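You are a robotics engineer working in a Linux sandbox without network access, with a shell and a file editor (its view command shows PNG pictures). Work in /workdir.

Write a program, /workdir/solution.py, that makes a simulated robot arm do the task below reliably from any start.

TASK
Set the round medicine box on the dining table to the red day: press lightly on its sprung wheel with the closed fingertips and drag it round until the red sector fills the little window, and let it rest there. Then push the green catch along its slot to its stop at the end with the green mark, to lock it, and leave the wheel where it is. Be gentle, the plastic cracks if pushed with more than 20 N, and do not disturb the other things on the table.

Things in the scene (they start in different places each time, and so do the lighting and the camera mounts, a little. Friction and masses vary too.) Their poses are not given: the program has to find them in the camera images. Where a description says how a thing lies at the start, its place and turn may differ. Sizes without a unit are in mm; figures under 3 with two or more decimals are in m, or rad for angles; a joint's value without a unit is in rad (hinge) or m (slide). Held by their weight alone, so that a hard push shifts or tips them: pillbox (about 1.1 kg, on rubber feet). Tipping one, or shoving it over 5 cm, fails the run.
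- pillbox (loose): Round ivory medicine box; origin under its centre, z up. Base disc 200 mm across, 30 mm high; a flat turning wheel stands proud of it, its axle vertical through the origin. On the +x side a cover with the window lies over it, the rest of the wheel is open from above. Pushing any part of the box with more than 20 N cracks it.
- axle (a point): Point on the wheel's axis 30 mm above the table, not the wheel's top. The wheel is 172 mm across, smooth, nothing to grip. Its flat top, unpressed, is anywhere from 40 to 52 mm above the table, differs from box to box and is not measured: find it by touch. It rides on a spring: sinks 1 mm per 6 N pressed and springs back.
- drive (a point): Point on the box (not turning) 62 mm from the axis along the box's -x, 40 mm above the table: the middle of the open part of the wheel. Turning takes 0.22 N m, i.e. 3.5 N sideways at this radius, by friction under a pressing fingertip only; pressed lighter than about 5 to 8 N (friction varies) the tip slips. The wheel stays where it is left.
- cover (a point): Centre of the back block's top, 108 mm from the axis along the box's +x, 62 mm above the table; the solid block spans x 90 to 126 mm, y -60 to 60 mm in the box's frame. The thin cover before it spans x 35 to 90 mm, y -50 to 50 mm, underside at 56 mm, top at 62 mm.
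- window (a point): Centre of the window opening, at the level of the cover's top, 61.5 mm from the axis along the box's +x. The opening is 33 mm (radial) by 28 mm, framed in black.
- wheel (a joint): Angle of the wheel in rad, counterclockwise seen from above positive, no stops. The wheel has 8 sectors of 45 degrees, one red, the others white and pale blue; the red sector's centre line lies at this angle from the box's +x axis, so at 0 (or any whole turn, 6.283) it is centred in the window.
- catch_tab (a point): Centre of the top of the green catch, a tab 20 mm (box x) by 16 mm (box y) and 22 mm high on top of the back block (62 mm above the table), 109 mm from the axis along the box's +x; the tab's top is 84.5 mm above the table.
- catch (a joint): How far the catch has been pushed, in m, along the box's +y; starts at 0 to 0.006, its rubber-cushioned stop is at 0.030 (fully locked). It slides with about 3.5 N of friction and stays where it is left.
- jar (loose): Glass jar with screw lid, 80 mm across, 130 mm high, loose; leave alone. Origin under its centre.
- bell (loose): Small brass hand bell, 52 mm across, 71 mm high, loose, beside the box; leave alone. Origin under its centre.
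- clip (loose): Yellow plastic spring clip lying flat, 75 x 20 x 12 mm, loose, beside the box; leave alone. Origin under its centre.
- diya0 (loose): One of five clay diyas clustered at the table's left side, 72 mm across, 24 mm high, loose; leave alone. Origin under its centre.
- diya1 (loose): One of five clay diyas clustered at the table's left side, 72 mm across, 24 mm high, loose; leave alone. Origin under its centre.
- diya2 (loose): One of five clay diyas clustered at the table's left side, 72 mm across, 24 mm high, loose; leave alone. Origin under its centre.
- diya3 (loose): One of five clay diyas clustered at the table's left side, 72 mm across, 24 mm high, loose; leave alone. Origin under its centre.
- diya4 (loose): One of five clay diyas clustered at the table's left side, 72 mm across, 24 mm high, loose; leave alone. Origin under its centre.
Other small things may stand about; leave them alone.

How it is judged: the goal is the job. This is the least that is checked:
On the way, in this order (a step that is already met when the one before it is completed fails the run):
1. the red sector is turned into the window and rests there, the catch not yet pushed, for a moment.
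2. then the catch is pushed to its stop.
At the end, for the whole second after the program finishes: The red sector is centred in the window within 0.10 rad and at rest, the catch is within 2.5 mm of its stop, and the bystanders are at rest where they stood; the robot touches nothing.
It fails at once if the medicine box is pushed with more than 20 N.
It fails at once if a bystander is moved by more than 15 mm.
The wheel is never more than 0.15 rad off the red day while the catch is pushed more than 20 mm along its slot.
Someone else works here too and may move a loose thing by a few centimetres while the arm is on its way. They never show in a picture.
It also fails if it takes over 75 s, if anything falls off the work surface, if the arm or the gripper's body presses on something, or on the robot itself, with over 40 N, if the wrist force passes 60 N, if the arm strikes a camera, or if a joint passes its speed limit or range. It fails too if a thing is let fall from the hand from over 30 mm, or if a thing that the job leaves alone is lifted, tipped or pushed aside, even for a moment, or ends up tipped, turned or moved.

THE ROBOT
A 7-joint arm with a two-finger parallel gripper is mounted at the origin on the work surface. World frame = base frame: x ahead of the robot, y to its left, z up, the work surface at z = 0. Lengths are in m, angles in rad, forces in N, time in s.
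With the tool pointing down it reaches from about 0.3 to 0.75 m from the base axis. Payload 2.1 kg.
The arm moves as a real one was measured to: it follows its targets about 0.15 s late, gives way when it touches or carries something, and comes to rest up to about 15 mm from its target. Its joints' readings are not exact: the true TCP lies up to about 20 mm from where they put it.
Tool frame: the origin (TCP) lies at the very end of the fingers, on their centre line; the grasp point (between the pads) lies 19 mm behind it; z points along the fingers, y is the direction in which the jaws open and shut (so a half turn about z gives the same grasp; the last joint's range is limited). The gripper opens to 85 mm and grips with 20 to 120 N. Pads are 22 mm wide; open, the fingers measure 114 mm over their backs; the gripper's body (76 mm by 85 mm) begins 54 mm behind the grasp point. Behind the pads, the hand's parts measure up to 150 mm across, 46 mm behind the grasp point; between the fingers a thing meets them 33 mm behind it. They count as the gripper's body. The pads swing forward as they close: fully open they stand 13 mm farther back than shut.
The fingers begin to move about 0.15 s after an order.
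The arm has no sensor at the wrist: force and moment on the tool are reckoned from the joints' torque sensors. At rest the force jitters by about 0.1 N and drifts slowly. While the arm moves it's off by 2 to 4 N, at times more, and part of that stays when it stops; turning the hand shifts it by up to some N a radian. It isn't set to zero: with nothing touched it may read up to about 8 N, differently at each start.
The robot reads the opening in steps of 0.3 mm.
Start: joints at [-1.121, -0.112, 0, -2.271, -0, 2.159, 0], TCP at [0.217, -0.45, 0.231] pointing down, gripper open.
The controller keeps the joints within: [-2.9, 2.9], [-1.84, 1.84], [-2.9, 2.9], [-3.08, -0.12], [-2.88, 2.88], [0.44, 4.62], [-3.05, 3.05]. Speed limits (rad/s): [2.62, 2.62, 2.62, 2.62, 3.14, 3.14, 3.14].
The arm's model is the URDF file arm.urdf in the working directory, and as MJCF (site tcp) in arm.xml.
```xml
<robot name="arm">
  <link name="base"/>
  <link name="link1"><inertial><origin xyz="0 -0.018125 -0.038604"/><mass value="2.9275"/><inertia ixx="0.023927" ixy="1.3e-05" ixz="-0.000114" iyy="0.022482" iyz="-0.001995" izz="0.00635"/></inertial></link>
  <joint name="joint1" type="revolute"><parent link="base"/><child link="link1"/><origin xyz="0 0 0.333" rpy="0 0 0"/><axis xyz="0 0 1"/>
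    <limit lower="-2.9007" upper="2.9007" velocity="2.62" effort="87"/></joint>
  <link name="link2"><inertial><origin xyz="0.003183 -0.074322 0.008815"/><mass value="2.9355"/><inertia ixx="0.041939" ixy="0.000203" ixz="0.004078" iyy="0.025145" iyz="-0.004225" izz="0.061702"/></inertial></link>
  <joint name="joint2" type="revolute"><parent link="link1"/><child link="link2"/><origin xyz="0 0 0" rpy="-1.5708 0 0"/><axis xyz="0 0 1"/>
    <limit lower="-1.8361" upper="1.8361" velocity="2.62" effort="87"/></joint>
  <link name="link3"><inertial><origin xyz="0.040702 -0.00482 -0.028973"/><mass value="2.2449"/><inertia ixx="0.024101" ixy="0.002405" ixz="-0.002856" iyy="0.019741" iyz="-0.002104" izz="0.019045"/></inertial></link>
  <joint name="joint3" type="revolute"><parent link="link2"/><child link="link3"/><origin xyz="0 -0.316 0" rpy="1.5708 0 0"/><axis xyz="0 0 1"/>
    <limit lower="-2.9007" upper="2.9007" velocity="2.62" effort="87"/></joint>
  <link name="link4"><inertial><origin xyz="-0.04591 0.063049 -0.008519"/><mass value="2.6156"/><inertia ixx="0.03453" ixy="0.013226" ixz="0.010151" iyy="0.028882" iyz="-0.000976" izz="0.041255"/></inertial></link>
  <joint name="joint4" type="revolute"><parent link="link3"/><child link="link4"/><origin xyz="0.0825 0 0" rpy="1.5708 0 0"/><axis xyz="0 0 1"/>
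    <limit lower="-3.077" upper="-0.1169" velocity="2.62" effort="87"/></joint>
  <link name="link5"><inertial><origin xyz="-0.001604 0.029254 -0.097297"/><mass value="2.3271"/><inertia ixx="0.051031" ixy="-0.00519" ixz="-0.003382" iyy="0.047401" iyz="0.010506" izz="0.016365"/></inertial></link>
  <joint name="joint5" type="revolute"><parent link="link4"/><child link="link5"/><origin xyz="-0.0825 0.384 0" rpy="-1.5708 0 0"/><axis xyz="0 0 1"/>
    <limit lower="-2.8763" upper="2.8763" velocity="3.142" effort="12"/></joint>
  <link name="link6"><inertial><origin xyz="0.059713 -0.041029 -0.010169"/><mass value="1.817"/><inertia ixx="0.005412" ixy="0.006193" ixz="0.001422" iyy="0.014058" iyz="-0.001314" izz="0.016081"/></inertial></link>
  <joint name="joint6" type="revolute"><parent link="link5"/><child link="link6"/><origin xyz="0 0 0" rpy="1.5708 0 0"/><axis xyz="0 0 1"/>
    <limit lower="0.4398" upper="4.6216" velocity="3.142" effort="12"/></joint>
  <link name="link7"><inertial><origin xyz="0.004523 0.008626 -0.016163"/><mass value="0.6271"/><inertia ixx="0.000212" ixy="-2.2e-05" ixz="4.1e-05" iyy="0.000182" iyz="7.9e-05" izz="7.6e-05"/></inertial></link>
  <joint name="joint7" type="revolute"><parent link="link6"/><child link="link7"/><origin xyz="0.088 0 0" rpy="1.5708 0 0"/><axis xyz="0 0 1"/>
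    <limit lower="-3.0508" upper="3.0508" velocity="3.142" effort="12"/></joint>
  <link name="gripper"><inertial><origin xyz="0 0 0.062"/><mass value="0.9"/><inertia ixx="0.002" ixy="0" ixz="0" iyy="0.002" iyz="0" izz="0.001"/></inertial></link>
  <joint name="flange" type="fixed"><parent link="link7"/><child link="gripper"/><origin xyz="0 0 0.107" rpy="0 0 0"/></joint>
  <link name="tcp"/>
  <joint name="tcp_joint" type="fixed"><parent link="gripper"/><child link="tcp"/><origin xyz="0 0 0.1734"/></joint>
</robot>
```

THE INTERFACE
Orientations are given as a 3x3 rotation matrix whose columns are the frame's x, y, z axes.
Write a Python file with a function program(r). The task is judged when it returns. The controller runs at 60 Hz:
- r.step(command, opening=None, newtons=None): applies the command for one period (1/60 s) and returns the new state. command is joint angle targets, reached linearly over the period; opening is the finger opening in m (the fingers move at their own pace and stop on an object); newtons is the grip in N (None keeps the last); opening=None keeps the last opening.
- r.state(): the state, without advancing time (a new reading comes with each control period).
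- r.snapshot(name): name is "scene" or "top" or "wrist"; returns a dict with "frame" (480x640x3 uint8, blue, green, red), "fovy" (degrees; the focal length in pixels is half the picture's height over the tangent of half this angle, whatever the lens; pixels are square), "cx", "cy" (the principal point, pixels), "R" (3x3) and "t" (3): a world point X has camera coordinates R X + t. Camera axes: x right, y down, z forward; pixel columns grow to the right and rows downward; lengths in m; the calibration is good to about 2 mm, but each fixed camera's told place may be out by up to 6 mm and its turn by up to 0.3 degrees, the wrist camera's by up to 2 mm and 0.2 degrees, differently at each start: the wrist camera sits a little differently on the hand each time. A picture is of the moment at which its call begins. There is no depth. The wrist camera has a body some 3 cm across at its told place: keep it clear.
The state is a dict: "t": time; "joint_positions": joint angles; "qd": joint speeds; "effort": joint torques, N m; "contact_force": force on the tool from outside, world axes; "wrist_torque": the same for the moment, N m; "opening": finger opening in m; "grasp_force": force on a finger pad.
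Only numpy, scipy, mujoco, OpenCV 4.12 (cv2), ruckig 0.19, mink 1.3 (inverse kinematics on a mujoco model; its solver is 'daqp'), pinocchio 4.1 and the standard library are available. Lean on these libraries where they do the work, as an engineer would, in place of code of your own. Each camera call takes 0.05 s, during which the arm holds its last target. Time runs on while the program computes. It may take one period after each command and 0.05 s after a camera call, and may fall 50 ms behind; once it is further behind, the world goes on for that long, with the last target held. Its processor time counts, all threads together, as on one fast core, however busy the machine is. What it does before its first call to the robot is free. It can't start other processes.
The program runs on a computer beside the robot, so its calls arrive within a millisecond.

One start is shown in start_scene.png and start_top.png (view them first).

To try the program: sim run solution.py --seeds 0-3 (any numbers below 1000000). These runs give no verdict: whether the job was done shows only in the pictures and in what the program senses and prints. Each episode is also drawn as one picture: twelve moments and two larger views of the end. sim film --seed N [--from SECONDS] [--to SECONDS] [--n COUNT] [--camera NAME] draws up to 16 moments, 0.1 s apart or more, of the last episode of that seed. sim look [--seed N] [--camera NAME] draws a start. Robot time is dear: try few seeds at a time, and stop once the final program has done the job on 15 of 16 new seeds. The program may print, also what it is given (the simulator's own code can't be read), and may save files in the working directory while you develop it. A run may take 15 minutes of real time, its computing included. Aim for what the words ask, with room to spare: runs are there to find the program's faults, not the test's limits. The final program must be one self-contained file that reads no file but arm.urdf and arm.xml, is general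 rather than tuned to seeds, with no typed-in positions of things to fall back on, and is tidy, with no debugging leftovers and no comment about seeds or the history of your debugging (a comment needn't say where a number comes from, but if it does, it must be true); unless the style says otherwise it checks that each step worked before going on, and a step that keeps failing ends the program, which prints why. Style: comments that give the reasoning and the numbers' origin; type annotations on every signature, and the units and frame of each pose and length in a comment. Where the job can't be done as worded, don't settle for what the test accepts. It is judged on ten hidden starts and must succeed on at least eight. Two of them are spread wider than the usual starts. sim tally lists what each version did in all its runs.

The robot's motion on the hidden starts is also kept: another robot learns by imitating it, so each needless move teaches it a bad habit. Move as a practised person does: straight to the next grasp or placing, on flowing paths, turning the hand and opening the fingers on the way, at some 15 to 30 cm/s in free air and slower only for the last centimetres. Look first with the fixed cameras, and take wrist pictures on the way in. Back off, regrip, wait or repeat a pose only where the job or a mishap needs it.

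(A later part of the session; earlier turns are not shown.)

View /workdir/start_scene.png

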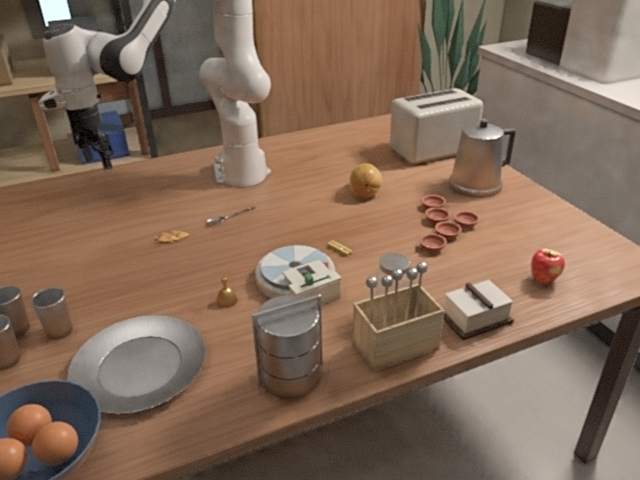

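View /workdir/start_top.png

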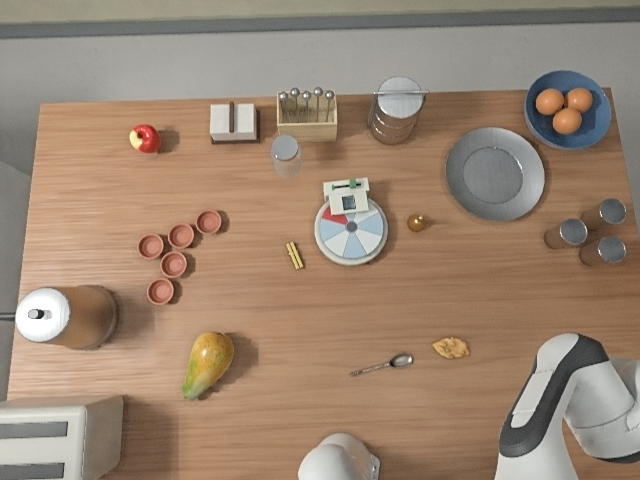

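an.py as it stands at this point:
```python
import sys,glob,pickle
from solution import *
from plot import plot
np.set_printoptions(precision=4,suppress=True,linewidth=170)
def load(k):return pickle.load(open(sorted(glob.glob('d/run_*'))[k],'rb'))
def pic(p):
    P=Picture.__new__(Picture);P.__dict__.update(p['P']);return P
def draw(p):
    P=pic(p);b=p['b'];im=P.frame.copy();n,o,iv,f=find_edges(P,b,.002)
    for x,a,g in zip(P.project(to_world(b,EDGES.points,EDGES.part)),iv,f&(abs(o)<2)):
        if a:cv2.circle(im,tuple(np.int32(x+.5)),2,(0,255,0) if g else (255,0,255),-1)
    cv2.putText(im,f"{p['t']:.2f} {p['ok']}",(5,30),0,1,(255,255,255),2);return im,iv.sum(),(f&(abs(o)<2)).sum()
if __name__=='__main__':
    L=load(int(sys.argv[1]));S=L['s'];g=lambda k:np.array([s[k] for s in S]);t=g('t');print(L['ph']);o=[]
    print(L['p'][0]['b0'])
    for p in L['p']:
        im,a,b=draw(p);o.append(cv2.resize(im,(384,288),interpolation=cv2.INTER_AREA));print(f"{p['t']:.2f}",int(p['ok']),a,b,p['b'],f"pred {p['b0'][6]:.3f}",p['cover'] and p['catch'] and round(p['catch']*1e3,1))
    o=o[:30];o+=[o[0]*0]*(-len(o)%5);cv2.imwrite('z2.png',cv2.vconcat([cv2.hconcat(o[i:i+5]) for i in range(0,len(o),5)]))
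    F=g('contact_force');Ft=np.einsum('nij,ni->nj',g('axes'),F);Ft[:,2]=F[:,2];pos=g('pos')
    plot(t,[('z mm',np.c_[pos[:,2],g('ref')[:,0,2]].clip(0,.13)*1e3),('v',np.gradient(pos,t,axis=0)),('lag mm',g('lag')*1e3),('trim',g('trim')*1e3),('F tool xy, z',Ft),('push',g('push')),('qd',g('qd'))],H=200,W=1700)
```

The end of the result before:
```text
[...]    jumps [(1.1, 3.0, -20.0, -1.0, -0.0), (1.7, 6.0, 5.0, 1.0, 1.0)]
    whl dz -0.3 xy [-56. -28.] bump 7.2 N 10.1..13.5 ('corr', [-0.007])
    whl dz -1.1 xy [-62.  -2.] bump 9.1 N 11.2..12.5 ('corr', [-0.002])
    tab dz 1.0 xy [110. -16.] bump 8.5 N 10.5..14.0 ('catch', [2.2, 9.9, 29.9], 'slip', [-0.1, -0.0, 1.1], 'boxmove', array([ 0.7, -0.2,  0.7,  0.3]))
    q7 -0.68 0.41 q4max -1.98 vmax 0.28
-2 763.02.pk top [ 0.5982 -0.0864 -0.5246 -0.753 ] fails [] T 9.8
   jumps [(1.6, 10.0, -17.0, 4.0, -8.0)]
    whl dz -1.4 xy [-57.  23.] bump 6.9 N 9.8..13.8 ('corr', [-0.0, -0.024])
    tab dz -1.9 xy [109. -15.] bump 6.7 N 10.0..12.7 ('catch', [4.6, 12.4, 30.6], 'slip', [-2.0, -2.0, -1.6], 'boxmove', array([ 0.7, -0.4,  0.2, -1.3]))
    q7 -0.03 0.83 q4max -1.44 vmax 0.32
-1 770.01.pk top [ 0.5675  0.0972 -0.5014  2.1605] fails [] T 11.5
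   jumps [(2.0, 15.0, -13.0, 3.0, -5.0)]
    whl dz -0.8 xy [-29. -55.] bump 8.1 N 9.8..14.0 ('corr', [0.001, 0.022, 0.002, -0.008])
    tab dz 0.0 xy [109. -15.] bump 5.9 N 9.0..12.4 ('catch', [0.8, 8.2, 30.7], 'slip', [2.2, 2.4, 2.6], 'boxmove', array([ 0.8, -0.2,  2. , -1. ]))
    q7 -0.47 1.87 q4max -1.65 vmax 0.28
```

```bash
cd /workdir; python an.py -3
```

View /workdir/z.png

View /workdir/z2.png

```text
[('reach_wheel', 0.1417, 0), ('touch', 2.575, 0), ('carry', 3.075, -0.5676311876369169), ('reach_catch', 4.875, 0), ('reach_wheel', 6.1583, 0), ('touch', 7.925, 0), ('carry', 8.5083, -0.20980969489685675), ('reach_catch', 9.375, 0), ('touch', 11.0417, 0), ('carry', 11.3583, -0.4729835671264909), ('rise', 13.3417, 0)]
[ 0.4785 -0.0949  0.004  -0.0004 -0.0021 -0.1001  0.9503  0.048 ]
1.09 1 235 204 [ 0.4817 -0.1153  0.0026 -0.0266 -0.0093 -0.1002  0.9544  0.0455] pred 0.950 None
1.41 0 140 22 [ 0.4817 -0.1153  0.0026 -0.0266 -0.0093 -0.1002  0.9544  0.0455] pred 0.954 False
1.74 1 49 43 [ 0.4877 -0.1098  0.0033 -0.027  -0.01   -0.0997  0.9545  0.0455] pred 0.954 False
2.06 1 70 69 [ 0.4882 -0.1087  0.0056 -0.0359 -0.0141 -0.0951  0.9553  0.0456] pred 0.954 False
2.39 1 54 53 [ 0.4883 -0.1071  0.0048 -0.0415 -0.0184 -0.0964  0.9556  0.0456] pred 0.955 False
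3.27 1 25 21 [ 0.4877 -0.1056  0.0045 -0.0413 -0.0193 -0.0964  0.9489  0.0456] pred 0.956 False
3.76 0 24 19 [ 0.4877 -0.1056  0.0045 -0.0413 -0.0193 -0.0964  0.808   0.0456] pred 0.808 False
5.14 1 29 29 [ 0.4898 -0.1037  0.0055 -0.0437 -0.0187 -0.056   0.0089  0.0456] pred -0.006 False
5.47 1 77 76 [ 0.4901 -0.1051  0.0056 -0.043  -0.0178 -0.0487  0.0088  0.0456] pred 0.009 False
5.79 1 214 212 [ 0.4901 -0.1063  0.0049 -0.032  -0.0238 -0.1087  0.0678  0.0453] pred 0.009 False
6.11 1 296 294 [ 0.4897 -0.1076  0.0037 -0.0298 -0.0268 -0.1065  0.066   0.0449] pred 0.068 None
6.44 1 289 287 [ 0.4897 -0.1087  0.0032 -0.031  -0.0268 -0.1077  0.0655  0.0446] pred 0.066 1.7
6.78 1 338 337 [ 0.4901 -0.1091  0.0042 -0.0316 -0.0264 -0.108   0.0655  0.0448] pred 0.065 None
7.11 1 196 196 [ 0.4899 -0.1085  0.0059 -0.0331 -0.0252 -0.1085  0.065   0.0448] pred 0.066 False
7.44 1 88 88 [ 0.4895 -0.1072  0.0065 -0.0317 -0.0219 -0.1103  0.0649  0.0448] pred 0.065 False
7.78 1 55 54 [ 0.489  -0.1049  0.0072 -0.0327 -0.0195 -0.1047  0.0649  0.0448] pred 0.065 False
8.71 1 42 42 [ 0.4883 -0.1038  0.007  -0.0332 -0.0194 -0.1048  0.0626  0.0448] pred 0.065 False
9.66 1 46 46 [ 0.4888 -0.104   0.0073 -0.0326 -0.019  -0.0902  0.0172  0.0448] pred 0.012 False
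9.99 1 89 89 [ 0.4888 -0.1057  0.0058 -0.0276 -0.0101 -0.0917  0.0174  0.0448] pred 0.017 False
10.31 1 209 209 [ 0.4895 -0.1068  0.005  -0.0284 -0.0197 -0.1068  0.0344  0.0449] pred 0.017 False
10.62 1 288 283 [ 0.4895 -0.1077  0.0037 -0.0286 -0.0254 -0.1063  0.0341  0.0448] pred 0.034 None
10.94 1 265 264 [ 0.4895 -0.1079  0.0028 -0.0296 -0.0282 -0.1066  0.035   0.0444] pred 0.034 2.4
11.56 1 250 248 [ 0.4891 -0.1073  0.0023 -0.0297 -0.0292 -0.1061  0.0366  0.0442] pred 0.035 2.2
12.04 1 251 250 [ 0.4891 -0.1069  0.0024 -0.0282 -0.0289 -0.1055  0.0354  0.044 ] pred 0.037 9.9
14.06 1 265 265 [ 0.4898 -0.1075  0.0034 -0.0261 -0.0285 -0.1058  0.034   0.044 ] pred 0.035 29.9
```

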